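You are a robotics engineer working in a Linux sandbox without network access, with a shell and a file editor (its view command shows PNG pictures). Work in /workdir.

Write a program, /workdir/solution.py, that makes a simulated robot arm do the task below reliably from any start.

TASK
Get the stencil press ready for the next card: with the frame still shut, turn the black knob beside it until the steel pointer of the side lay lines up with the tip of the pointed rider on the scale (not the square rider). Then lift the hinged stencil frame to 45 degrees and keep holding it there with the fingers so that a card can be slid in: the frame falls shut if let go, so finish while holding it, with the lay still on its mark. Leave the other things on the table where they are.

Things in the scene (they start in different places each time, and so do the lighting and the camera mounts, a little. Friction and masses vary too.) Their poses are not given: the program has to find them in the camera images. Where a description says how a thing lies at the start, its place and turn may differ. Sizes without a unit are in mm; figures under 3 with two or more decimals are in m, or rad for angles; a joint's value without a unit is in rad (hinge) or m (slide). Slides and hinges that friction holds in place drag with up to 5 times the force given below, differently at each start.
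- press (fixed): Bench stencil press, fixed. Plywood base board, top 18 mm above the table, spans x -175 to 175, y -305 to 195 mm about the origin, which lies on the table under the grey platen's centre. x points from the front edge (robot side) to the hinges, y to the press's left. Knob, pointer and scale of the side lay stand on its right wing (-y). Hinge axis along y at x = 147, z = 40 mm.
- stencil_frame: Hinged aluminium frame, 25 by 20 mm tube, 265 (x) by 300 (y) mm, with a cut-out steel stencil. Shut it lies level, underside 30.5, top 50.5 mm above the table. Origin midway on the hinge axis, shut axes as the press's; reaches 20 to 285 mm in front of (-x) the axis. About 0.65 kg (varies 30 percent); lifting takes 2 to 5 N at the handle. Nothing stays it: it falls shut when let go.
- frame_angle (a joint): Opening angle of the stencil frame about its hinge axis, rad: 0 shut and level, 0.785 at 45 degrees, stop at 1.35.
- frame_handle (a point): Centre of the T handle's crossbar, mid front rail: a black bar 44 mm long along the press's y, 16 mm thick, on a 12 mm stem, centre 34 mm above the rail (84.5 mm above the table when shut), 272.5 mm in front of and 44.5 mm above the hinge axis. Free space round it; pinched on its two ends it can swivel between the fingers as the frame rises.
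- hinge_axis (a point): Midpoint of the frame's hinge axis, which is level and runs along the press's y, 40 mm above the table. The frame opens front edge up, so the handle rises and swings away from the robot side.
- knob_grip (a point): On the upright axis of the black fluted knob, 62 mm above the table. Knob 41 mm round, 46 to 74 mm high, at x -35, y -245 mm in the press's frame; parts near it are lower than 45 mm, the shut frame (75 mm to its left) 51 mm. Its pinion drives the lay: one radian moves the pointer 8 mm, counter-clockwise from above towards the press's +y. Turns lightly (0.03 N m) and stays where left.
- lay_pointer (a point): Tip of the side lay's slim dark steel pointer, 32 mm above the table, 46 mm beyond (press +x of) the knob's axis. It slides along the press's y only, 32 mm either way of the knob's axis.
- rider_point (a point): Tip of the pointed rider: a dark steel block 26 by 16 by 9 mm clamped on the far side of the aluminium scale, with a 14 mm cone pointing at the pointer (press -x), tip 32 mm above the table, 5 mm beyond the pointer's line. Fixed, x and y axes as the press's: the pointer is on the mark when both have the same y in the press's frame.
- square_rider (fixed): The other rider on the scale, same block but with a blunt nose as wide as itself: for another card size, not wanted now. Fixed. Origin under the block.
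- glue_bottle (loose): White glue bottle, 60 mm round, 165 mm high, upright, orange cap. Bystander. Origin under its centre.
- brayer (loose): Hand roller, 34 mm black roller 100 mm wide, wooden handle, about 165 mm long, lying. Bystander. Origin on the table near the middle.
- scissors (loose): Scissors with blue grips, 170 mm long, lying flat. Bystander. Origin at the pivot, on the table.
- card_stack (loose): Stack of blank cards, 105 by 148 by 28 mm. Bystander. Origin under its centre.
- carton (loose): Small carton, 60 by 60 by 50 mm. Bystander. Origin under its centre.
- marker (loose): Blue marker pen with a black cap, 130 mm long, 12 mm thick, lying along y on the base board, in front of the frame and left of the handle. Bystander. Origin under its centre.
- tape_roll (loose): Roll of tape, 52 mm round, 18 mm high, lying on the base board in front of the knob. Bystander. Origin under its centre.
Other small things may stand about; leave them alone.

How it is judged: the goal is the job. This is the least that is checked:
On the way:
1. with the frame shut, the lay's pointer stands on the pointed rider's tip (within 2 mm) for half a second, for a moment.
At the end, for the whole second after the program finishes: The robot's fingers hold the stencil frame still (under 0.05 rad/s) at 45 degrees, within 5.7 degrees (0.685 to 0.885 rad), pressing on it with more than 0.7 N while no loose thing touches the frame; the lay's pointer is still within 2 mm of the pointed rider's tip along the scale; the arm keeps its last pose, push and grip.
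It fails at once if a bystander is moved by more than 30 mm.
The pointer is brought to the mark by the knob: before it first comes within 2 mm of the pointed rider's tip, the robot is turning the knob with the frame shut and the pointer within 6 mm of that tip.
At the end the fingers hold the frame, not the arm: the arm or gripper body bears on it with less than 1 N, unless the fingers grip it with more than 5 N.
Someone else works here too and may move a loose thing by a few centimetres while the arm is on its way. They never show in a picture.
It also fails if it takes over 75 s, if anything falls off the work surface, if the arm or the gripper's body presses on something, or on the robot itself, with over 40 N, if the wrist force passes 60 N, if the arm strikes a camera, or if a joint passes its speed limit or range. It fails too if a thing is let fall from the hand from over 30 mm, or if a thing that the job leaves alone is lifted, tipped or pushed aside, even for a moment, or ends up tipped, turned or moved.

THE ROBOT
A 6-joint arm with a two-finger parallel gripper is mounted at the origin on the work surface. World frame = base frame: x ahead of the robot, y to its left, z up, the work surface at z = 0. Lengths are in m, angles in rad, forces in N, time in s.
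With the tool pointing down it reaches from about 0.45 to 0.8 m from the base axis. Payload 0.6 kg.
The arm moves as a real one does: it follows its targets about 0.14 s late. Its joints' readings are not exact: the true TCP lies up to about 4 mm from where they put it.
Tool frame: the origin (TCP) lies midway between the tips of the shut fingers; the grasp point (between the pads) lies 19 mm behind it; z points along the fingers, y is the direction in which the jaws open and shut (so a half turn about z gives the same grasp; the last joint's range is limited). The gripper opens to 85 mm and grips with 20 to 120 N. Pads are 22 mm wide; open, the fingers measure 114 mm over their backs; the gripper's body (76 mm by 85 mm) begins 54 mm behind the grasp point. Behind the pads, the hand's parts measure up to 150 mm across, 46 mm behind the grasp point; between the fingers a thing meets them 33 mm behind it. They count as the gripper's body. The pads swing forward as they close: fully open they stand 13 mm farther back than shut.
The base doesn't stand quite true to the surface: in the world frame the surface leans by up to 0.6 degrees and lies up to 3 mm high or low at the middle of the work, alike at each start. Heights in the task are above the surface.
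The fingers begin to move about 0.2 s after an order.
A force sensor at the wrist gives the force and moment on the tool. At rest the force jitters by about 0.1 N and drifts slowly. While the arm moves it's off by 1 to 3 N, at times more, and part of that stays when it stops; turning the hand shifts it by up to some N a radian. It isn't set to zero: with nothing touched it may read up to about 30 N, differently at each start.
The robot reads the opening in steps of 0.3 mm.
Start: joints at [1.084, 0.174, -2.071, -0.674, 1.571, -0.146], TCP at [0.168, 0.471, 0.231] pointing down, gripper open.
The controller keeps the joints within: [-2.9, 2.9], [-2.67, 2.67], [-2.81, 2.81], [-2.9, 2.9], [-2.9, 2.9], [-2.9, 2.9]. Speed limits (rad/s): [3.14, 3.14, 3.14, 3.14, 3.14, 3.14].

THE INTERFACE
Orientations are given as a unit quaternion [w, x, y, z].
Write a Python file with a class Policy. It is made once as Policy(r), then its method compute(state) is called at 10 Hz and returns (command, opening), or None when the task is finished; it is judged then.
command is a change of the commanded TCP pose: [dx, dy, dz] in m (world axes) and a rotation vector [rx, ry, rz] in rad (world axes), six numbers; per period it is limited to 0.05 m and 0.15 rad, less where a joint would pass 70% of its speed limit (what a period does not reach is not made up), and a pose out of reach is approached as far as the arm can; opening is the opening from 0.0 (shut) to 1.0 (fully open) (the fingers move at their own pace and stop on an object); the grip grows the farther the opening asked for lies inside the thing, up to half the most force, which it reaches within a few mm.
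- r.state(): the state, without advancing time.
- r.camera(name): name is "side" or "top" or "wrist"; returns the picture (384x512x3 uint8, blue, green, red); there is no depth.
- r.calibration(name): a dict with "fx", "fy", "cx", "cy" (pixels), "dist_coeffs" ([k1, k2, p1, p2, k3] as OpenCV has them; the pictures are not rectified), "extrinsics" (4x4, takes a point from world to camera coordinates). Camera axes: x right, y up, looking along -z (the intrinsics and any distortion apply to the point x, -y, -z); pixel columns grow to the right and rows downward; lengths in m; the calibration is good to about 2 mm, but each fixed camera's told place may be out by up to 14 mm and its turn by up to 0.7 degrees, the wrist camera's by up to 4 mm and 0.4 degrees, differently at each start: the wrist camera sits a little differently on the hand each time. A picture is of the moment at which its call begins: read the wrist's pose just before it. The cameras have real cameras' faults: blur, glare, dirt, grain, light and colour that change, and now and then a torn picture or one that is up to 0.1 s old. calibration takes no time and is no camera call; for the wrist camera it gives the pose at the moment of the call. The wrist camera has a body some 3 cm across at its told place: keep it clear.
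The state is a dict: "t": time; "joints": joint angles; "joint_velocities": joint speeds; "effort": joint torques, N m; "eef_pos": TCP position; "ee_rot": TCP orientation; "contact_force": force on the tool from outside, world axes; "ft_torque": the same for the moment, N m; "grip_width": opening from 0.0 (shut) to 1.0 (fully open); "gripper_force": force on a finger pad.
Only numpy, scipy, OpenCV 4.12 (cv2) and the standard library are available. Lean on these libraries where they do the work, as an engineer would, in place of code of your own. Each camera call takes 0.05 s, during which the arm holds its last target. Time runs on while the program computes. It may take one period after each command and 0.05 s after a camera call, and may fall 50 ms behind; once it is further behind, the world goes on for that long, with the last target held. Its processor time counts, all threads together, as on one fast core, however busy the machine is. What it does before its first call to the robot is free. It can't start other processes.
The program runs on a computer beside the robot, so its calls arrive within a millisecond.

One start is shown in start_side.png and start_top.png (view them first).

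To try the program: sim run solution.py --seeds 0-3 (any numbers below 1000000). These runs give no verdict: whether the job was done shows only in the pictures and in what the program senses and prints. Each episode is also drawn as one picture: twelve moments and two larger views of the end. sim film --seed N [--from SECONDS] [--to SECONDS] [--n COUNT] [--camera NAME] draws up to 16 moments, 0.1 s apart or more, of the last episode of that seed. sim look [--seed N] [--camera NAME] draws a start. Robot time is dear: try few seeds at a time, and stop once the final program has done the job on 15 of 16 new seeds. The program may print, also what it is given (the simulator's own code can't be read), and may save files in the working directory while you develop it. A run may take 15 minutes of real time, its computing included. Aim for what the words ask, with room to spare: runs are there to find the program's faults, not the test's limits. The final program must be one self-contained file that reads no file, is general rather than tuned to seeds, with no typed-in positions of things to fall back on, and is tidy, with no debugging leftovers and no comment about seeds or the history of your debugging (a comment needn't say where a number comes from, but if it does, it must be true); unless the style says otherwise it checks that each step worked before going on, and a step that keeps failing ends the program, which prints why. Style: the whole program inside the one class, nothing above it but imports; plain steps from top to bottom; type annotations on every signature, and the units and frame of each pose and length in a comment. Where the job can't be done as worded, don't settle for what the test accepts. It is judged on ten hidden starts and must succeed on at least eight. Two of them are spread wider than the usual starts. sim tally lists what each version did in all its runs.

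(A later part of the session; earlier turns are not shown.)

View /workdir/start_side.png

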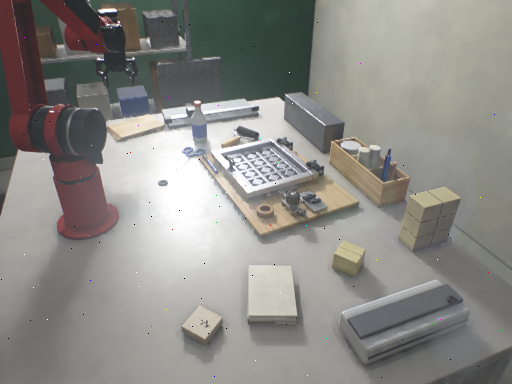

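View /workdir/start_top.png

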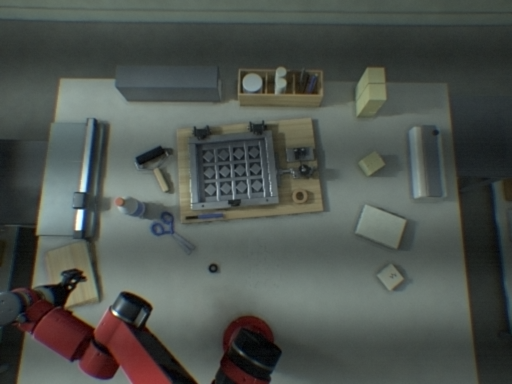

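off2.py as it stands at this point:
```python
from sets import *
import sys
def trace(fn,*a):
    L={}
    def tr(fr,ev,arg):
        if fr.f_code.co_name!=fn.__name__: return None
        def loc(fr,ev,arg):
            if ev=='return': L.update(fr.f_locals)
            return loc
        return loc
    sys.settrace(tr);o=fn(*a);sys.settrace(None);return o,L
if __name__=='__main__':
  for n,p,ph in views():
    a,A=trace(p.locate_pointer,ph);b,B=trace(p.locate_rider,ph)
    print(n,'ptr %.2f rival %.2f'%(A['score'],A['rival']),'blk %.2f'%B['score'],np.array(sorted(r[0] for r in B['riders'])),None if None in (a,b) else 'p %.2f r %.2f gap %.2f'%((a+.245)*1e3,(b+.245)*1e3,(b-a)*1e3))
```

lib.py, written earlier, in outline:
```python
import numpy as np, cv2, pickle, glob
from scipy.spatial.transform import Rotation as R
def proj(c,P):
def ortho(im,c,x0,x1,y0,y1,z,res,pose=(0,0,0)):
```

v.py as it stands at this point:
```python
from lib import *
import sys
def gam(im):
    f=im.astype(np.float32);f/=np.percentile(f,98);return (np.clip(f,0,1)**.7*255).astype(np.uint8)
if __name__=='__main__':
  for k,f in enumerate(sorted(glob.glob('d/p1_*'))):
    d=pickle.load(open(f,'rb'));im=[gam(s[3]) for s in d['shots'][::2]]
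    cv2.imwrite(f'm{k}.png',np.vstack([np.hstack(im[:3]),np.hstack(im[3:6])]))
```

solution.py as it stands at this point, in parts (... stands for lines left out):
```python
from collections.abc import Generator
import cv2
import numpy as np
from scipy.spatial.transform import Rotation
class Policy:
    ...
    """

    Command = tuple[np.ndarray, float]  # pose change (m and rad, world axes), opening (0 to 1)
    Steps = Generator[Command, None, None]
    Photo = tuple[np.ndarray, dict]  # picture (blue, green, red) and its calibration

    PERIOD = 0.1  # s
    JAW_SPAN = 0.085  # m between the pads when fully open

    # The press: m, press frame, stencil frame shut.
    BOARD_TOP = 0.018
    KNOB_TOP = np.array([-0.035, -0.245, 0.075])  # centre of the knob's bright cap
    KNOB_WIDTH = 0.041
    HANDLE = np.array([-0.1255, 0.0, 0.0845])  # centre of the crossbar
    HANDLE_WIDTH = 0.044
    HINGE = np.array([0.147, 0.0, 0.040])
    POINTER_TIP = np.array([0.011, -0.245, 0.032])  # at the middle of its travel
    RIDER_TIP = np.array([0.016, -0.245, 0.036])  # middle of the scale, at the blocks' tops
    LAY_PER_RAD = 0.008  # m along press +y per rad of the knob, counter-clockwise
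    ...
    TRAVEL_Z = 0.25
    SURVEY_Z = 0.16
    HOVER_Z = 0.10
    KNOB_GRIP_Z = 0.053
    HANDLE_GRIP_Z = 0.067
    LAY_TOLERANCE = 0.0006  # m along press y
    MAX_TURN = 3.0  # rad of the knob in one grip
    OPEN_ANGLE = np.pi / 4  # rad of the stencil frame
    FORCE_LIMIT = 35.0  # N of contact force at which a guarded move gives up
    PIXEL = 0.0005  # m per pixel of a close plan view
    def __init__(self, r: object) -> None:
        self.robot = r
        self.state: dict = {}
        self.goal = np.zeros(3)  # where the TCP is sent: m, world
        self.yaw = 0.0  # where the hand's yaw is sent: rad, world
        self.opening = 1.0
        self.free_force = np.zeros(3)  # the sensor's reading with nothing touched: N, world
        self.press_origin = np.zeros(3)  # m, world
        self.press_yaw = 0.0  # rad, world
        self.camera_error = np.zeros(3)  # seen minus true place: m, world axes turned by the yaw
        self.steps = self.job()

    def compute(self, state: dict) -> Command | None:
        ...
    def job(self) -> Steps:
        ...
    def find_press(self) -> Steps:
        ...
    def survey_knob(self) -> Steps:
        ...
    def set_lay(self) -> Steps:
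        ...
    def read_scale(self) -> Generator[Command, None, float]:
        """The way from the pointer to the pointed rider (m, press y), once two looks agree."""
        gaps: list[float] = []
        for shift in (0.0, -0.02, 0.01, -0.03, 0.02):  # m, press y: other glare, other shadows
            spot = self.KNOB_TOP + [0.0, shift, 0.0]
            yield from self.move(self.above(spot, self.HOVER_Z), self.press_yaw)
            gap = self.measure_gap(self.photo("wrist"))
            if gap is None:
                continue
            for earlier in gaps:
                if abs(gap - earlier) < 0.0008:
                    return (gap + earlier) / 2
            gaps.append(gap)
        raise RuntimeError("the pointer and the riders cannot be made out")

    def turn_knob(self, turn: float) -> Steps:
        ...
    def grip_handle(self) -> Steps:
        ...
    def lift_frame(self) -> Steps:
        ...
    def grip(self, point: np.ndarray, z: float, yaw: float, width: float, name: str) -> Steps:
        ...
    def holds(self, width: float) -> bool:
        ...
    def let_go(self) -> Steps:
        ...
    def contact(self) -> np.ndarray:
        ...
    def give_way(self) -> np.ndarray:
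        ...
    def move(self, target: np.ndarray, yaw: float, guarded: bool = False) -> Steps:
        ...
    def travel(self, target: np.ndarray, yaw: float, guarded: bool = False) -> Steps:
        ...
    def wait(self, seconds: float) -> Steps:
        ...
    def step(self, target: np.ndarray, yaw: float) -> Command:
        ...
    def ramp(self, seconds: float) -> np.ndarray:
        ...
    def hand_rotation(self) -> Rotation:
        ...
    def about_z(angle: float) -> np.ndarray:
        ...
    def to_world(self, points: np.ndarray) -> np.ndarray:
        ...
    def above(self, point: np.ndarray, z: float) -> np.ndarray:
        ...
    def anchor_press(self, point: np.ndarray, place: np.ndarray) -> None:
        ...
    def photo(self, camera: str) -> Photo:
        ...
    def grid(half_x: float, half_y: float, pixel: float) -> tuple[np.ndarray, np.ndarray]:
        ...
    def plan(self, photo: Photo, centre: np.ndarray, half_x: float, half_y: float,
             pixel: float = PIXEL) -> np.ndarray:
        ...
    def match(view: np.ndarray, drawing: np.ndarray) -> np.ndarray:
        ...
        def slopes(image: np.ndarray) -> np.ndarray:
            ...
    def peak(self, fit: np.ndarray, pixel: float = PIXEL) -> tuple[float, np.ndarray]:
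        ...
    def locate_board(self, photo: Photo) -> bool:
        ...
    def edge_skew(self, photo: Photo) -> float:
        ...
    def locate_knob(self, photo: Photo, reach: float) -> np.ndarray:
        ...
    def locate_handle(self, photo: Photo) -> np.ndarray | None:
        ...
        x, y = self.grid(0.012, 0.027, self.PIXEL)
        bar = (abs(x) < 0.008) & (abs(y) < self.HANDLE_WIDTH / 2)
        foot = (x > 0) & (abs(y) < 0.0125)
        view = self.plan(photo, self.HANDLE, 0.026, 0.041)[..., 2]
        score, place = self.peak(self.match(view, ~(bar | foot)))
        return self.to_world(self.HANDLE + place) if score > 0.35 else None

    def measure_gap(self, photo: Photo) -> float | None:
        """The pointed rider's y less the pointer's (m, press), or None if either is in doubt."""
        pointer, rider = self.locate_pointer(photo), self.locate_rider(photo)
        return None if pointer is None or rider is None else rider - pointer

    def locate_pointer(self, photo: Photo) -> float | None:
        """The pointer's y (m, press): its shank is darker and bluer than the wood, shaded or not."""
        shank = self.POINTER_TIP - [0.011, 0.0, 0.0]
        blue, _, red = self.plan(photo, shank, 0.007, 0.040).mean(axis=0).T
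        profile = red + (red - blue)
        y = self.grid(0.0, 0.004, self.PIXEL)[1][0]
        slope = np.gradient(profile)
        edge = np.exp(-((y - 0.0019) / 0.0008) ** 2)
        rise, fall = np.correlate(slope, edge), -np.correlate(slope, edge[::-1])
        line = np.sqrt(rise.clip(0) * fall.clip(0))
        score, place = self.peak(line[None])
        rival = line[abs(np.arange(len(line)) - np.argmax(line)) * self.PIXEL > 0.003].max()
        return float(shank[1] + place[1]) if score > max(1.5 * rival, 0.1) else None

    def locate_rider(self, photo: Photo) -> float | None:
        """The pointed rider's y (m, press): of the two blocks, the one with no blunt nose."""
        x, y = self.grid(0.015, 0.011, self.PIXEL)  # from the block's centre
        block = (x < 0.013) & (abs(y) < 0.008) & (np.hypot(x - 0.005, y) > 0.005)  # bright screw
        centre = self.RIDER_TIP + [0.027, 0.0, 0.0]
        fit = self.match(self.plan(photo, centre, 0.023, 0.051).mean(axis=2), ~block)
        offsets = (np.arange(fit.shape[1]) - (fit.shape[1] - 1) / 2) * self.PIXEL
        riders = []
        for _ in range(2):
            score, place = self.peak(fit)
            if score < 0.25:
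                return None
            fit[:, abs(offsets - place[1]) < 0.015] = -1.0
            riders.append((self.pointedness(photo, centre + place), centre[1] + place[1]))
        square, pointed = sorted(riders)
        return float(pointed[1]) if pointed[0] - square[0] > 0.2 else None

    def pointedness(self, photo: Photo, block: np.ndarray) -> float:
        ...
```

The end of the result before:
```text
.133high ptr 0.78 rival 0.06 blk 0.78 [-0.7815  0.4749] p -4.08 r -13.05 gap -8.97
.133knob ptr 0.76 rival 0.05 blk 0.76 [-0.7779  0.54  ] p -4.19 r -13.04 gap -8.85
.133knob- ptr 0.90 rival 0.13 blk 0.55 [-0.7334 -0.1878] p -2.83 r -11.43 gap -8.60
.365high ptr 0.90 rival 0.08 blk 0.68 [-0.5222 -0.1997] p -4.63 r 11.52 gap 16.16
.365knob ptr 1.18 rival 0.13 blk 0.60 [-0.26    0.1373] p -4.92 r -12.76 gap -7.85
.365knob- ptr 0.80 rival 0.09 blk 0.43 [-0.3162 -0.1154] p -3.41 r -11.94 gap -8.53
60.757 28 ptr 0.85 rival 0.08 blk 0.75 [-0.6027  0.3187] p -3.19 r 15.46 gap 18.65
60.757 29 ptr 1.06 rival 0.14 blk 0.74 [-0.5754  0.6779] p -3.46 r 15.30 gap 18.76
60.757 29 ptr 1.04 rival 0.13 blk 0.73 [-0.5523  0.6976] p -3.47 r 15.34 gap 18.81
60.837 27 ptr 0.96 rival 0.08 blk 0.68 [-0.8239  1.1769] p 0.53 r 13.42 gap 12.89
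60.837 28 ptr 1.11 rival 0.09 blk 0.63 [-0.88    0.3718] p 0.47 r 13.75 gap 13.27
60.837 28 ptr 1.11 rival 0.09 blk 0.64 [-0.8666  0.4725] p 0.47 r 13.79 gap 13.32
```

```bash
cd /workdir; cat > off3.py <<'E'
from off2 import *
T=[]
for n,p,ph in views():
    b,B=trace(p.locate_rider,ph)
    out=[]
    c=B['centre']
    for _,yy in sorted(B['riders'],key=lambda r:-r[1]):
        ctr=np.array([c[0]+B['place'][0]-.02,yy,c[2]])
        x,y=p.grid(.011,.011,p.PIXEL);x=x+.007
        v=p.plan(ph,ctr,.0125,.012).mean(2)
        blk=(x>.014)&(abs(y)<.008)
        cone=p.match(v,~(blk|(abs(y)<x*.27))).max();sq=p.match(v,~((x>0)&(abs(y)<.008))).max()
        out+=[cone,sq,cone-sq]
        if '365' in n or '133knob' in n: T.append(cv2.resize(cv2.normalize(v[::-1,::-1],None,0,255,cv2.NORM_MINMAX).astype(np.uint8),None,fx=5,fy=5))
    print(n,np.round(out,2))
sheet(T,6)
E
python3 off3.py
```

View /workdir/m.png

```text
.133high [ 0.17  0.73 -0.56  0.5   0.38  0.12]
.133knob [ 0.2   0.72 -0.53  0.51  0.35  0.15]
.133knob- [ 0.09  0.49 -0.39  0.31  0.43 -0.12]
.365high [ 0.15  0.25 -0.1   0.32  0.42 -0.1 ]
.365knob [ 0.1   0.22 -0.12  0.42  0.35  0.07]
.365knob- [ 0.11  0.17 -0.06  0.15  0.34 -0.19]
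60.757 28 [ 0.49  0.42  0.07  0.2   0.67 -0.48]
60.757 29 [ 0.54  0.42  0.12  0.19  0.68 -0.5 ]
60.757 29 [ 0.55  0.43  0.12  0.17  0.67 -0.5 ]
60.837 27 [ 0.54  0.42  0.12  0.17  0.59 -0.42]
60.837 28 [ 0.56  0.42  0.14  0.19  0.58 -0.39]
60.837 28 [ 0.56  0.42  0.15  0.2   0.57 -0.37]
```

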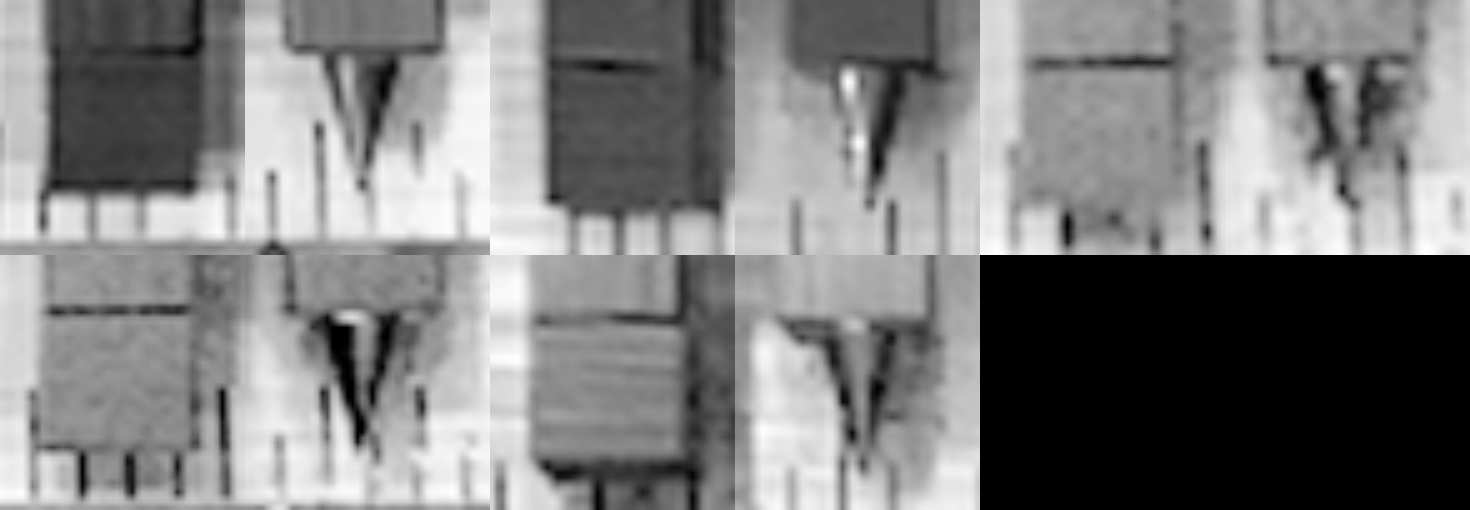

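```bash
cd /workdir; python3 - <<'E'
s=open('solution.py').read()
i=s.index('            riders.append((self.pointedness')
s=s[:i]+'''            # A blunt nose is even across its width; a cone has its flanks and its highlight.
            nose = self.plan(photo, centre + place - [0.019, 0.0, 0.0], 0.004, 0.005).mean(axis=2)
            contrast = cv2.blur(nose, (1, 5)).std(axis=1).mean()
            riders.append((contrast, centre[1] + place[1]))
        square, pointed = sorted(riders)
        return float(pointed[1]) if pointed[0] > 2.0 * square[0] else None
'''
s=s.replace("of the two blocks, the one with no blunt nose.","of the two blocks, the one behind a cone.")
s=s.replace('''        for shift in (0.0, -0.02, 0.01, -0.03, 0.02):  # m, press y: other glare, other shadows
            spot = self.KNOB_TOP + [0.0, shift, 0.0]
            yield from self.move(self.above(spot, self.HOVER_Z), self.press_yaw)
            gap = self.measure_gap(self.photo("wrist"))
            if gap is None:
                continue
''','''        for shift in (0.005, -0.005, 0.015, -0.015, 0.03, -0.03):  # m: other glare and shadows
            # With the camera over the mark, the parts' different heights cause no parallax.
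            spot = np.array([self.KNOB_TOP[0], self.mark_y - self.CAMERA_ASIDE + shift, 0.0])
            yield from self.move(self.above(spot, self.HOVER_Z), self.press_yaw)
            photo = self.photo("wrist")
            pointer_y, rider_y = self.locate_pointer(photo), self.locate_rider(photo)
            if pointer_y is None or rider_y is None:
                continue
            self.mark_y = rider_y
            gap = rider_y - pointer_y
''')
i=s.index('    def measure_gap');j=s.index('    def locate_pointer');s=s[:i]+s[j:]
s=s.replace('''    JAW_SPAN = 0.085  # m between the pads when fully open
''','''    JAW_SPAN = 0.085  # m between the pads when fully open
    CAMERA_ASIDE = 0.011  # m by which the wrist camera sits left of the TCP, facing along tool x
''')
s=s.replace('''        self.steps = self.job()''','''        self.mark_y = float(self.RIDER_TIP[1])  # where to look for the pointed rider: m, press y
        self.steps = self.job()''')
open('solution.py','w').write(s)
E
python3 off2.py; cat solution.py dev_tail.py > dev.py; sim run dev.py --seeds 0-1
cat > plot.py <<'E'
from lib import *
import sys
f=sorted(glob.glob('d/r_*'))[int(sys.argv[1])];d=pickle.load(open(f,'rb'))
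for s in d['log'][::int(sys.argv[2])]:
    if s['t']>10: print('%.1f'%s['t'],np.round(s['goal']*1e3,1),np.round((s['eef_pos']-s['goal'])*1e3,1),'yaw %.2f op %.2f w %.1f gf %.0f'%(s['yaw'],s['op'],s['grip_width']*85,s['gripper_force']),np.round(s['f'],1))
E
python3 plot.py -1 3
```

```text
.133high ptr 0.78 rival 0.06 blk 0.78 [0.0145 0.3526] p -4.08 r -13.05 gap -8.97
.133knob ptr 0.76 rival 0.05 blk 0.76 [0.0141 0.3769] p -4.19 r -13.04 gap -8.85
.133knob- ptr 0.90 rival 0.13 blk 0.55 [0.0141 0.4567] p -2.83 r -11.43 gap -8.60
.365high ptr 0.90 rival 0.08 blk 0.68 [0.0406 0.5172] p -4.63 r -12.42 gap -7.79
.365knob ptr 1.18 rival 0.13 blk 0.60 [0.0412 0.7203] p -4.92 r -12.76 gap -7.85
.365knob- ptr 0.80 rival 0.09 blk 0.43 [0.0229 0.5496] p -3.41 r -11.94 gap -8.53
60.757 28 ptr 0.85 rival 0.08 blk 0.75 [0.0179 0.3109] p -3.19 r 15.46 gap 18.65
60.757 29 ptr 1.06 rival 0.14 blk 0.74 [0.0194 0.3595] p -3.46 r 15.30 gap 18.76
60.757 29 ptr 1.04 rival 0.13 blk 0.73 [0.0163 0.3587] p -3.47 r 15.34 gap 18.81
60.837 27 ptr 0.96 rival 0.08 blk 0.68 [0.015  0.7862] p 0.53 r 13.42 gap 12.89
60.837 28 ptr 1.11 rival 0.09 blk 0.63 [0.0208 0.7534] p 0.47 r 13.75 gap 13.27
60.837 28 ptr 1.11 rival 0.09 blk 0.64 [0.0197 0.7672] p 0.47 r 13.79 gap 13.32
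seed 0: ran (37.4 s, 0.25 s of it while the program computed)
  peaks (forces smoothed over 0.04 s; joint_speed as a share of its limit): {'wrist_N': 11.91, 'joint_speed': 0.37}
  printed:
    13.2 s: pointer to pointed rider -8.8 mm
    22.8 s: pointer to pointed rider -0.0 mm
    35.8 s: holding the frame at 44.5 degrees
    cam err [-0.7  0.3  0. ] press [0.586 0.041 0.   ] -0.163
seed 1: ran (38.26 s, 0.21 s of it while the program computed)
  peaks (forces smoothed over 0.04 s; joint_speed as a share of its limit): {'wrist_N': 13.24, 'joint_speed': 0.37}
  printed:
    13.0 s: pointer to pointed rider -7.8 mm
    22.2 s: pointer to pointed rider -0.3 mm
    36.7 s: holding the frame at 44.1 degrees
    cam err [-0.1  3.9  0. ] press [0.58  0.061 0.   ] -0.147
seed 0 drawn, picture: /workdir/pics/film_7_0.png
seed 1 drawn, picture: /workdir/pics/film_7_1.png
2 run
10.3 [ 508.3 -171.4  100. ] [ 0.1 -0.   0.1] yaw -0.33 op 1.00 w 85.1 gf 0 [ 1.1 -9.8 -3.8]
10.6 [ 508.3 -171.4  100. ] [ 0.1 -0.   0.1] yaw -0.18 op 1.00 w 85.1 gf 0 [  0.6 -10.2  -5.1]
10.9 [ 508.3 -171.4  100. ] [ 0.1 -0.   0.1] yaw -0.17 op 1.00 w 85.1 gf 0 [ 0.8 -9.6 -4.4]
11.2 [ 508.3 -174.1  100. ] [0.1 2.7 0. ] yaw -0.17 op 1.00 w 85.1 gf 0 [ 0.9 -9.7 -4.8]
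11.6 [ 508.3 -181.9  100. ] [0.7 4.3 1.1] yaw -0.17 op 1.00 w 85.1 gf 0 [  0.3 -10.   -4.6]
11.9 [ 508.3 -181.9  100. ] [0.1 0.1 0.3] yaw -0.17 op 1.00 w 85.1 gf 0 [ 0.7 -9.7 -4.6]
12.4 [ 505.2 -200.3  100. ] [ 2.7 15.5  0. ] yaw -0.17 op 1.00 w 85.1 gf 0 [ 0.9 -9.2 -4.6]
12.7 [ 504.5 -203.7  100. ] [0.2 1.1 0.1] yaw -0.17 op 1.00 w 85.1 gf 0 [  0.5 -10.2  -4.2]
13.0 [ 504.8 -202.5  100. ] [-0.2 -1.1  0.1] yaw -0.15 op 1.00 w 85.1 gf 0 [ 0.7 -9.7 -4.4]
13.4 [ 507.1 -189.8  100. ] [ -1.7 -10.9  -0.1] yaw 0.07 op 1.00 w 85.1 gf 0 [  0.7 -10.5  -4.9]
13.7 [ 509.1 -177.2  100. ] [-1.4 -9.7 -0.7] yaw 0.29 op 1.00 w 85.1 gf 0 [  0.6 -10.1  -5. ]
14.0 [ 509.3 -176.   100. ] [-0.1 -1.  -0.7] yaw 0.32 op 1.00 w 85.1 gf 0 [  1.3 -10.3  -4.7]
14.3 [ 509.3 -176.    99.1] [ 0.1 -0.2  0.9] yaw 0.32 op 1.00 w 85.1 gf 0 [0. 0. 0.]
14.6 [ 509.3 -176.    87.8] [ 0.6 -0.3 10.3] yaw 0.32 op 1.00 w 85.1 gf 0 [-0.   0.1  0.2]
14.9 [ 509.3 -176.    70.7] [ 0.2 -0.1 13.2] yaw 0.32 op 1.00 w 85.1 gf 0 [-0.1 -0.1  0.4]
15.2 [ 509.3 -176.    56.5] [ 0.1 -0.1 10.3] yaw 0.32 op 1.00 w 85.1 gf 0 [-0.4 -0.4 -0.6]
15.5 [ 509.3 -176.    53. ] [ 0.  -0.   1.9] yaw 0.32 op 1.00 w 85.1 gf 0 [ 0.1  0.2 -0.1]
15.8 [ 509.3 -176.    53. ] [ 0.2 -0.1  0.4] yaw 0.32 op 1.00 w 85.1 gf 0 [-0.1  0.1 -0. ]
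16.1 [ 509.3 -176.    53. ] [ 0.1 -0.   0.1] yaw 0.32 op 0.39 w 85.1 gf 0 [-0.4 -0.4 -0. ]
16.4 [ 509.3 -176.    53. ] [ 0.1 -0.   0.1] yaw 0.32 op 0.39 w 43.9 gf 0 [-0.4 -0.1  0.2]
16.7 [ 509.1 -176.    53.4] [ 0.3 -0.5  0.2] yaw 0.32 op 0.39 w 36.8 gf 65 [-3.4  0.1  5.2]
17.0 [ 509.1 -176.    53.5] [ 0.4 -0.5  0.1] yaw 0.32 op 0.39 w 36.8 gf 65 [-2.  -0.6  3.4]
17.3 [ 509.1 -176.    53.5] [ 0.3 -0.4  0.1] yaw 0.23 op 0.39 w 36.8 gf 64 [ 1.7 -2.6 -0.9]
17.6 [ 509.1 -176.    53.5] [ 0.3 -0.4  0.1] yaw 0.01 op 0.39 w 36.8 gf 64 [ 2.  -3.1 -1.7]
17.9 [ 509.1 -176.    53.5] [ 0.3 -0.4  0.1] yaw -0.26 op 0.39 w 36.8 gf 64 [ 2.8 -3.1 -2.1]
18.2 [ 509.1 -176.    53.5] [ 0.3 -0.4  0.1] yaw -0.50 op 0.39 w 36.8 gf 64 [ 2.6 -3.1 -2. ]
18.5 [ 509.1 -176.1   53.5] [ 0.2 -0.4  0.1] yaw -0.64 op 0.39 w 36.8 gf 64 [ 2.  -3.2 -1.7]
18.8 [ 509.1 -176.1   53.5] [ 0.2 -0.4  0.1] yaw -0.65 op 0.39 w 36.8 gf 64 [ 2.8 -3.6 -2.1]
19.1 [ 509.1 -176.1   53.5] [ 0.2 -0.4  0.1] yaw -0.65 op 1.00 w 36.8 gf 64 [ 2.7 -4.  -2. ]
19.4 [ 509.1 -176.1   53.5] [-0.6  1.5 -0.9] yaw -0.65 op 1.00 w 50.0 gf 0 [-0.1  1.  -0.3]
19.7 [ 509.1 -176.1   69.9] [ -0.7   1.1 -16.6] yaw -0.65 op 1.00 w 84.8 gf 0 [-0.9  0.3 -0.5]
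20.0 [ 509.1 -176.1  100. ] [ -0.4   0.8 -20.6] yaw -0.65 op 1.00 w 85.1 gf 0 [-0.9  0.3 -0. ]
20.3 [ 508.3 -181.8  100. ] [ 0.7  5.7 -0.4] yaw -0.50 op 1.00 w 85.1 gf 0 [-0.6  0.6 -0.5]
20.6 [ 506.7 -191.4  100. ] [0.9 7.9 0.1] yaw -0.25 op 1.00 w 85.1 gf 0 [-1.  -0.5 -0.4]
20.9 [ 506.2 -194.2  100. ] [-0.   2.2  0.2] yaw -0.17 op 1.00 w 85.1 gf 0 [-1.  -0.5 -0.4]
21.2 [ 506.2 -194.2  100. ] [-0.   0.3  0.2] yaw -0.17 op 1.00 w 85.1 gf 0 [-0.3  0.2 -0.1]
21.7 [ 504.5 -204.   100. ] [1.4 7.7 0.1] yaw -0.17 op 1.00 w 85.1 gf 0 [-0.4  0.7  0.1]
22.0 [ 504.5 -204.   100. ] [0.  0.  0.1] yaw -0.17 op 1.00 w 85.1 gf 0 [-0.6  0.2 -0.1]
22.4 [ 504.5 -204.   121.1] [ -0.3   0.1 -21.2] yaw -0.17 op 1.00 w 85.1 gf 0 [-0.2  0.1 -0.5]
22.7 [ 504.5 -204.   160. ] [ -0.1   0.1 -27.1] yaw -0.17 op 1.00 w 85.1 gf 0 [-0.8 -0.7  0.1]
23.0 [ 507.7 -175.5  160. ] [ -2.8 -26.1  -0.4] yaw -0.17 op 1.00 w 85.1 gf 0 [-0.4 -0.5  0.2]
23.3 [ 509.  -107.3  160. ] [ -0.3 -53.4  -0.3] yaw -0.17 op 1.00 w 85.1 gf 0 [-0.4 -0.4  0.5]
23.6 [498.5 -26.7 160. ] [  9.3 -61.2  -0. ] yaw -0.17 op 1.00 w 85.1 gf 0 [-0.4 -0.4  0.5]
23.9 [478.4  41.3 160. ] [ 16.1 -50.1   0.3] yaw -0.17 op 1.00 w 85.1 gf 0 [-0.9  0.3  0.1]
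24.2 [462.7  78.  160. ] [ 11.5 -25.1   0.4] yaw -0.17 op 1.00 w 85.1 gf 0 [-0.8  0.2  0.7]
24.5 [461.3  80.8 142.2] [ 1.2 -1.4 18. ] yaw -0.17 op 1.00 w 85.1 gf 0 [ 0.   0.6 -0.1]
24.8 [461.3  80.8 109.5] [ 1.1 -0.4 23.2] yaw -0.17 op 1.00 w 85.1 gf 0 [ 0.4  0.5 -0.3]
25.1 [461.3  80.8 109.5] [ 0.5 -0.4  0.8] yaw -0.17 op 1.00 w 85.1 gf 0 [-0.1  0.2  0.1]
25.4 [461.3  80.8 109.5] [ 0.4 -0.   0.6] yaw -0.17 op 1.00 w 85.1 gf 0 [-0.3  0.1  0. ]
25.7 [461.3  80.8 109.5] [-0.4  0.2 -0.6] yaw -0.17 op 1.00 w 85.1 gf 0 [-0.1  0.2 -0. ]
26.0 [461.3  80.8 109.5] [-0.5  0.2 -0.7] yaw -0.17 op 1.00 w 85.1 gf 0 [-0.3  0.3 -0.1]
26.3 [461.3  80.8 109.5] [-0.5  0.1 -0.6] yaw -0.17 op 1.00 w 85.1 gf 0 [-0.2  0.  -0.2]
26.6 [461.3  80.8 109.5] [0.3 0.1 0.5] yaw -0.17 op 1.00 w 85.1 gf 0 [-0.5  0.1 -0.3]
27.1 [457.1  79.9 102.5] [4.8 0.7 7.7] yaw -0.17 op 1.00 w 85.1 gf 0 [-0.5  0.4 -0.2]
27.4 [455.6  79.6 100. ] [ 0.9 -0.1  1.4] yaw -0.17 op 1.00 w 85.1 gf 0 [-0.7 -0.  -0.3]
27.7 [455.6  79.6 100. ] [ 0.7 -0.2  0.8] yaw -0.17 op 1.00 w 85.1 gf 0 [-0.6  0.  -0.2]
28.0 [455.6  79.6 100. ] [-0.2 -0.2 -0.2] yaw -0.17 op 1.00 w 85.1 gf 0 [-0.3  0.3  0.1]
28.3 [455.6  79.6  95.8] [-0.1 -0.2  4. ] yaw -0.17 op 1.00 w 85.1 gf 0 [-0.4 -0.   0.2]
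28.6 [455.6  79.6  80.8] [-0.1 -0.2 11.6] yaw -0.17 op 1.00 w 85.1 gf 0 [-0.1 -0.6  0.3]
28.9 [455.6  79.6  68.1] [-0.2 -0.1  8.6] yaw -0.17 op 1.00 w 85.1 gf 0 [-0.1 -0.   0.5]
29.2 [455.6  79.6  67. ] [-0.3 -0.   0.3] yaw -0.17 op 1.00 w 85.1 gf 0 [-0.1  0.2 -0.2]
29.5 [455.6  79.6  67. ] [-0.1  0.  -0. ] yaw -0.17 op 0.42 w 85.1 gf 0 [-0.1 -0.   0.3]
29.8 [455.6  79.6  67. ] [-0.2  0.  -0.2] yaw -0.17 op 0.42 w 72.9 gf 0 [-0.3 -0.1 -0.1]
30.1 [455.6  79.6  67.1] [-0.1  0.3  0.1] yaw -0.17 op 0.42 w 42.6 gf 63 [-3.2 -0.5  5.4]
30.4 [455.4  79.6  67.3] [ 0.   0.3 -0.2] yaw -0.17 op 0.42 w 42.6 gf 64 [-4.2 -0.3  5.9]
30.7 [455.4  79.6  67.8] [ 0.   0.3 -0.6] yaw -0.17 op 0.42 w 42.6 gf 63 [-2.6 -0.3  4.3]
31.0 [456.2  79.5  71.4] [-0.8  0.4 -3.6] yaw -0.17 op 0.42 w 42.6 gf 62 [ 7.   0.2 -5.7]
31.3 [458.1  79.3  78.8] [-2.   0.5 -6.9] yaw -0.17 op 0.42 w 42.6 gf 62 [ 7.4 -0.5 -6.5]
31.6 [461.   78.9  89.4] [-3.5  0.5 -9.9] yaw -0.17 op 0.42 w 42.6 gf 62 [ 8.6 -1.1 -7.9]
31.9 [465.2  78.4 102.5] [ -5.5   0.6 -12.7] yaw -0.17 op 0.42 w 42.6 gf 62 [ 7.9 -1.7 -9.4]
32.2 [470.8  77.6 117.5] [ -7.7   0.7 -15.1] yaw -0.17 op 0.42 w 42.6 gf 62 [ 6.1 -1.7 -9.5]
32.5 [477.6  76.6 133.9] [-10.    0.7 -17.1] yaw -0.17 op 0.42 w 42.6 gf 62 [ 3.5 -1.4 -8.8]
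32.8 [485.5  75.4 151. ] [-11.3   0.7 -17.4] yaw -0.17 op 0.42 w 42.6 gf 62 [-10.2  -2.9  -3. ]
33.1 [494.6  73.9 168.1] [-12.3   0.7 -17.5] yaw -0.17 op 0.42 w 42.6 gf 62 [-9.8 -3.8 -3.1]
33.4 [504.9  72.2 184.5] [-13.    0.7 -16.9] yaw -0.17 op 0.42 w 42.6 gf 62 [-9.4 -3.9 -2.8]
33.7 [516.   70.5 199.6] [-13.4   0.6 -16. ] yaw -0.17 op 0.42 w 42.6 gf 62 [-9.1 -3.4 -2.1]
34.0 [527.3  68.6 213.2] [-13.4   0.5 -14.6] yaw -0.17 op 0.42 w 42.6 gf 62 [-9.7 -5.  -1.5]
34.3 [538.2  66.8 224.8] [-12.8   0.3 -13. ] yaw -0.17 op 0.42 w 42.6 gf 62 [-8.6 -4.7 -1.6]
34.6 [548.5  65.1 233.9] [-11.4  -0.  -10.2] yaw -0.17 op 0.42 w 42.6 gf 62 [-4.1 -4.4 -4.6]
34.9 [556.7  63.6 241. ] [-9.7 -0.2 -8.2] yaw -0.17 op 0.42 w 42.6 gf 62 [-6.6 -5.4 -2.9]
35.2 [562.6  62.6 245.7] [-7.7 -0.5 -6.4] yaw -0.17 op 0.42 w 42.6 gf 62 [-6.7 -5.  -2.3]
35.5 [565.4  62.  248. ] [-5.4 -0.8 -4.6] yaw -0.17 op 0.42 w 42.6 gf 62 [-6.1 -4.1 -2.5]
35.8 [565.6  61.9 248.2] [-3.4 -1.1 -3.2] yaw -0.17 op 0.42 w 42.6 gf 62 [-5.3 -3.8 -3.5]
36.1 [565.6  61.9 248.2] [-3.4 -1.1 -3.2] yaw -0.17 op 0.42 w 42.6 gf 62 [-5.5 -3.7 -3.3]
36.4 [565.6  61.9 248.2] [-3.4 -1.1 -3.2] yaw -0.17 op 0.42 w 42.6 gf 62 [-5.6 -3.7 -3.3]
36.7 [565.6  61.9 248.2] [-3.4 -1.1 -3.1] yaw -0.17 op 0.42 w 42.6 gf 62 [-5.6 -3.9 -3.3]
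```

View /workdir/pics/film_7_1.png

```bash
cd /workdir; python3 plot.py -2 3 | tail -62; python3 - <<'E'
from v import *
T=[]
for f in sorted(glob.glob('d/r_*'))[-2:]:
    d=pickle.load(open(f,'rb'));T.append(np.hstack([gam(s['photo'][0]) for s in d['shots'][-2:]]))
cv2.imwrite('m.png',cv2.resize(np.vstack(T),None,fx=1.4,fy=1.4))
E
```

View /workdir/m.png

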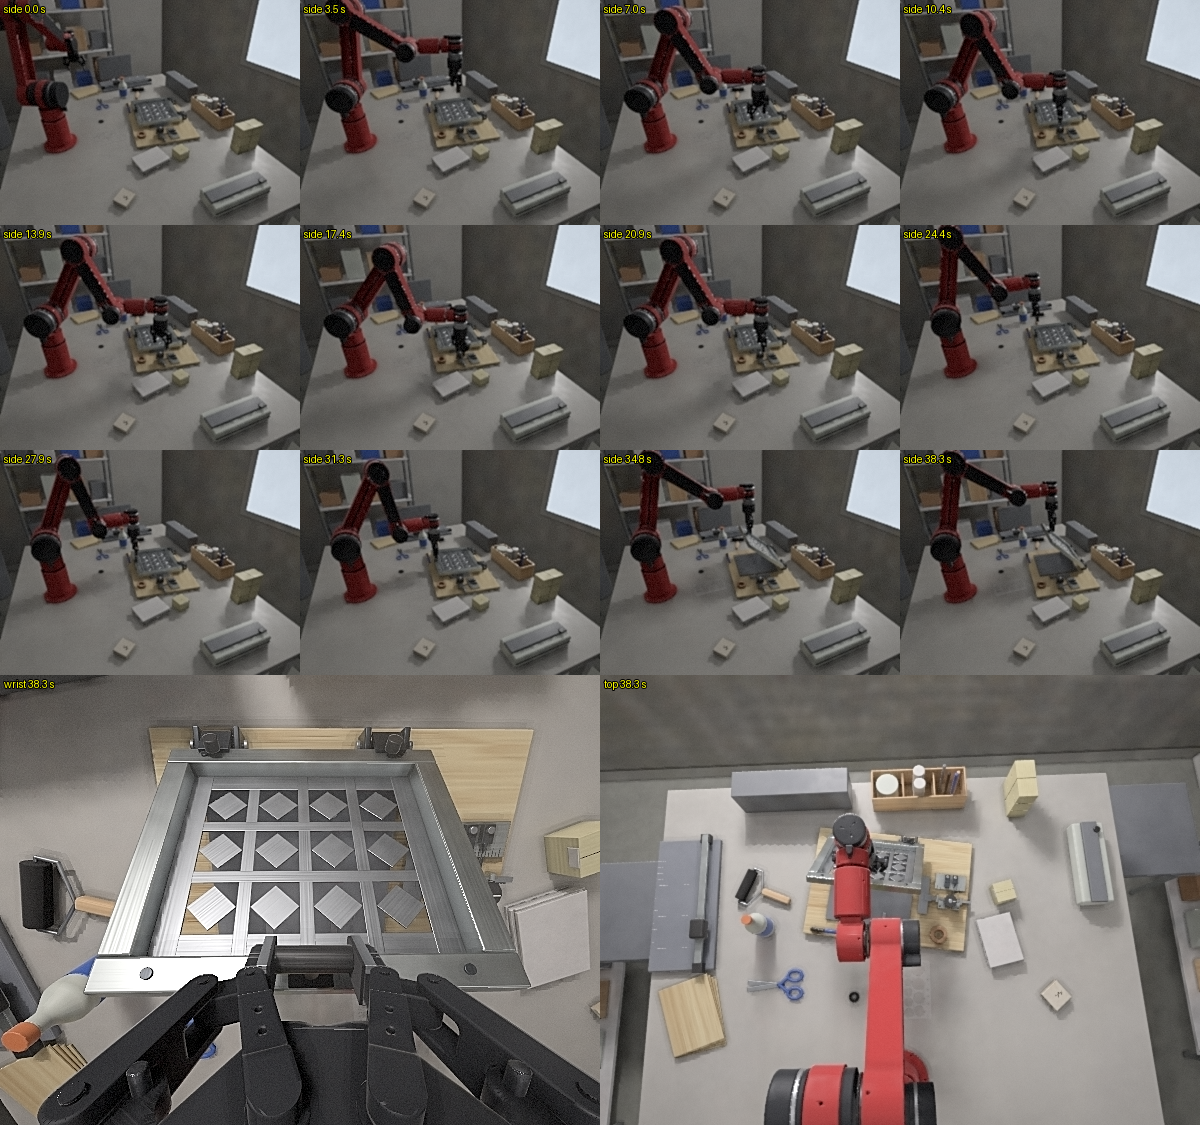

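```text
17.1 [ 511.6 -195.    53.4] [ 0.5 -0.2  0.2] yaw 0.36 op 0.39 w 36.8 gf 65 [-2.9  0.3  5.5]
17.4 [ 511.6 -195.    53.5] [ 0.5 -0.2  0.1] yaw 0.36 op 0.39 w 36.8 gf 65 [-0.7 -0.5  2.8]
17.6 [ 511.6 -195.    53.5] [ 0.4 -0.2  0.2] yaw 0.28 op 0.39 w 36.8 gf 64 [ 2.1 -1.9 -1. ]
17.9 [ 511.7 -195.    53.5] [ 0.4 -0.2  0.1] yaw 0.08 op 0.39 w 36.8 gf 64 [ 3.2 -2.  -1.3]
18.2 [ 511.7 -195.1   53.5] [ 0.4 -0.2  0.2] yaw -0.19 op 0.39 w 36.8 gf 64 [ 2.8 -3.8 -2.1]
18.6 [ 511.7 -195.1   53.5] [ 0.4 -0.2  0.2] yaw -0.45 op 0.39 w 36.8 gf 64 [ 3.2 -3.6 -1.3]
18.9 [ 511.8 -195.2   53.5] [ 0.3 -0.1  0.2] yaw -0.66 op 0.39 w 36.8 gf 64 [ 3.5 -3.7 -1.8]
19.1 [ 511.8 -195.3   53.5] [ 0.2 -0.   0.1] yaw -0.74 op 0.39 w 36.8 gf 64 [ 3.5 -4.7 -1.2]
19.4 [ 511.8 -195.3   53.5] [ 0.2 -0.   0.2] yaw -0.74 op 0.39 w 36.8 gf 64 [ 3.4 -4.4 -1.1]
19.8 [ 511.8 -195.3   53.5] [ 0.2 -0.   0.2] yaw -0.74 op 1.00 w 36.8 gf 64 [ 3.6 -4.5 -1.3]
20.1 [ 511.8 -195.3   53.5] [-0.5  1.  -0.6] yaw -0.74 op 1.00 w 64.5 gf 0 [ 0.2 -1.2 -0.1]
20.4 [ 511.8 -195.3   83.6] [ -0.4   0.9 -26.5] yaw -0.74 op 1.00 w 85.1 gf 0 [-0.2 -1.  -0.8]
20.6 [ 511.7 -196.   100. ] [ 1.1  0.8 -7.7] yaw -0.72 op 1.00 w 85.1 gf 0 [ 0.3 -1.2  0.5]
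20.9 [ 510.4 -203.   100. ] [ 1.   6.6 -0.4] yaw -0.51 op 1.00 w 85.1 gf 0 [-0.3 -0.9  0.1]
21.2 [ 508.7 -211.4  100. ] [1.5 6.9 0.6] yaw -0.26 op 1.00 w 85.1 gf 0 [ 1.1 -0.5  0.3]
21.6 [ 508.2 -213.8  100. ] [0.4 1.8 0.5] yaw -0.19 op 1.00 w 85.1 gf 0 [-0.5  0.2  0.2]
21.9 [ 508.2 -213.8  100. ] [0.2 0.4 0.3] yaw -0.19 op 1.00 w 85.1 gf 0 [ 0.6 -0.1  0.3]
22.3 [ 506.3 -223.6  100. ] [1.8 7.9 0.2] yaw -0.19 op 1.00 w 85.1 gf 0 [0.4 0.5 0.1]
22.6 [ 506.3 -223.6  100. ] [0.2 0.2 0.2] yaw -0.19 op 1.00 w 85.1 gf 0 [ 0.2 -0.1  0.1]
23.1 [ 506.3 -223.6  121.1] [ -0.1   0.3 -21.1] yaw -0.19 op 1.00 w 85.1 gf 0 [ 0.2 -0.5  0.2]
23.4 [ 506.3 -223.6  160. ] [  0.2   0.2 -26.9] yaw -0.19 op 1.00 w 85.1 gf 0 [0.5 0.1 0.2]
23.6 [ 510.  -195.1  160. ] [ -3.  -26.   -0.2] yaw -0.19 op 1.00 w 85.1 gf 0 [-0.4 -1.3 -0.3]
23.9 [ 512.6 -126.7  160. ] [ -1.1 -53.4  -0.2] yaw -0.19 op 1.00 w 85.1 gf 0 [ 1.6 -1.3 -0.1]
24.2 [503.6 -45.7 160. ] [  8.3 -61.3   0.1] yaw -0.19 op 1.00 w 85.1 gf 0 [ 1.3 -0.1  0.5]
24.6 [485.   22.8 160. ] [ 15.3 -50.2   0.5] yaw -0.19 op 1.00 w 85.1 gf 0 [ 0.7 -0.3  0.6]
24.9 [470.   59.8 160. ] [ 11.2 -25.1   0.6] yaw -0.19 op 1.00 w 85.1 gf 0 [ 0.5  0.2 -0.4]
25.1 [468.8  62.6 142.2] [ 1.4 -1.3 18.1] yaw -0.19 op 1.00 w 85.1 gf 0 [-0.  -0.1  0.2]
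25.4 [468.8  62.6 109.5] [ 1.3 -0.3 23.4] yaw -0.19 op 1.00 w 85.1 gf 0 [ 0.  -0.3 -0.2]
25.8 [468.8  62.6 109.5] [ 0.6 -0.2  0.9] yaw -0.19 op 1.00 w 85.1 gf 0 [ 0.  -0.2  0.5]
26.1 [468.8  62.6 109.5] [0.6 0.1 0.7] yaw -0.19 op 1.00 w 85.1 gf 0 [ 0.2 -0.3  0.6]
26.4 [468.8  62.6 109.5] [-0.4  0.1 -0.6] yaw -0.19 op 1.00 w 85.1 gf 0 [ 0.3 -0.4  0.1]
26.8 [462.3  61.1 100. ] [5.  1.5 7.1] yaw -0.19 op 1.00 w 85.1 gf 0 [ 0.1 -0.4  0.5]
27.1 [462.3  61.1 100. ] [-0.6  0.3 -0.8] yaw -0.19 op 1.00 w 85.1 gf 0 [ 0.6 -0.2  0. ]
27.4 [462.3  61.1  95.8] [-0.3  0.1  3.5] yaw -0.19 op 1.00 w 85.1 gf 0 [-0.  -0.   0.3]
27.7 [462.3  61.1  80.8] [-0.3  0.1 11.1] yaw -0.19 op 1.00 w 85.1 gf 0 [-0.4 -0.1  0.1]
28.0 [462.3  61.1  68.1] [-0.5  0.1  8.1] yaw -0.19 op 1.00 w 85.1 gf 0 [-0.1  0.   0.3]
28.3 [462.3  61.1  67. ] [-0.6  0.1 -0.3] yaw -0.19 op 1.00 w 85.1 gf 0 [-0.4  0.2  0.1]
28.6 [462.3  61.1  67. ] [-0.4  0.1 -0.5] yaw -0.19 op 0.42 w 85.1 gf 0 [0.  0.  0.2]
28.9 [462.3  61.1  67. ] [-0.5  0.1 -0.7] yaw -0.19 op 0.42 w 72.9 gf 0 [-0.2 -0.2  0.3]
29.2 [462.2  61.3  67.1] [-0.3  0.7 -0.4] yaw -0.19 op 0.42 w 42.6 gf 63 [-4.4  0.5  6.8]
29.5 [462.1  61.3  67.4] [-0.2  0.7 -0.7] yaw -0.19 op 0.42 w 42.6 gf 63 [-4.   1.4  6.2]
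29.8 [462.1  61.3  67.8] [-0.2  0.7 -1.1] yaw -0.19 op 0.42 w 42.6 gf 63 [-2.2  1.3  4. ]
30.1 [462.9  61.2  71.4] [-1.   0.8 -4. ] yaw -0.19 op 0.42 w 42.6 gf 62 [ 6.3  2.3 -4.1]
30.4 [464.7  61.   78.8] [-2.1  0.9 -7.2] yaw -0.19 op 0.42 w 42.6 gf 62 [ 7.3  1.8 -5.4]
30.7 [467.6  60.6  89.4] [ -3.6   0.9 -10.3] yaw -0.19 op 0.42 w 42.6 gf 62 [ 7.8  1.  -7. ]
31.0 [471.7  60.  102.6] [ -5.5   1.  -12.9] yaw -0.19 op 0.42 w 42.6 gf 62 [ 7.7  0.8 -7.7]
31.3 [477.2  59.1 117.6] [ -7.6   1.1 -15.2] yaw -0.19 op 0.42 w 42.6 gf 62 [ 6.4  1.3 -8.2]
31.6 [484.  58. 134.] [ -9.8   1.2 -17.2] yaw -0.19 op 0.42 w 42.6 gf 62 [ 3.7  0.1 -7.4]
31.9 [491.9  56.7 151.1] [-10.9   1.2 -17.3] yaw -0.19 op 0.42 w 42.6 gf 62 [-10.2  -0.1  -1.9]
32.2 [501.   55.1 168.2] [-11.8   1.1 -17.3] yaw -0.19 op 0.42 w 42.6 gf 62 [-8.9 -0.5 -1.9]
32.5 [511.3  53.3 184.5] [-12.5   1.  -16.6] yaw -0.19 op 0.42 w 42.6 gf 62 [-8.2 -0.2 -1.3]
32.8 [522.4  51.4 199.7] [-12.9   0.8 -15.6] yaw -0.19 op 0.42 w 42.6 gf 62 [-8.5 -1.6 -1.2]
33.1 [533.7  49.4 213.2] [-12.9   0.6 -14.3] yaw -0.19 op 0.42 w 42.6 gf 62 [-8.4 -1.4 -0.1]
33.4 [544.7  47.6 224.7] [-12.4   0.3 -12.6] yaw -0.19 op 0.42 w 42.6 gf 62 [-6.5 -2.1 -1.7]
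33.7 [555.   45.8 233.8] [-9.6 -0.4 -8.6] yaw -0.19 op 0.42 w 42.6 gf 62 [-3.8 -4.6 -3.8]
34.0 [563.3  44.2 240.9] [-8.  -0.6 -6.8] yaw -0.19 op 0.42 w 42.6 gf 62 [-5.5 -5.2 -1.9]
34.3 [569.1  43.  245.6] [-6.1 -0.9 -5.1] yaw -0.19 op 0.42 w 42.6 gf 62 [-5.5 -4.7 -2.7]
34.6 [572.   42.4 247.8] [-3.8 -1.2 -3.4] yaw -0.19 op 0.42 w 42.6 gf 62 [-5.7 -4.5 -2.2]
34.9 [572.2  42.3 248. ] [-2.  -1.5 -2. ] yaw -0.19 op 0.42 w 42.6 gf 62 [-5.3 -4.1 -2.8]
35.2 [572.2  42.3 248. ] [-1.9 -1.5 -1.9] yaw -0.19 op 0.42 w 42.6 gf 62 [-5.2 -4.  -2.8]
35.5 [572.2  42.3 248. ] [-1.9 -1.5 -2. ] yaw -0.19 op 0.42 w 42.6 gf 62 [-5.1 -4.1 -2.7]
35.8 [572.2  42.3 248. ] [-1.9 -1.5 -1.9] yaw -0.19 op 0.42 w 42.6 gf 62 [-5.1 -4.1 -2.9]
```

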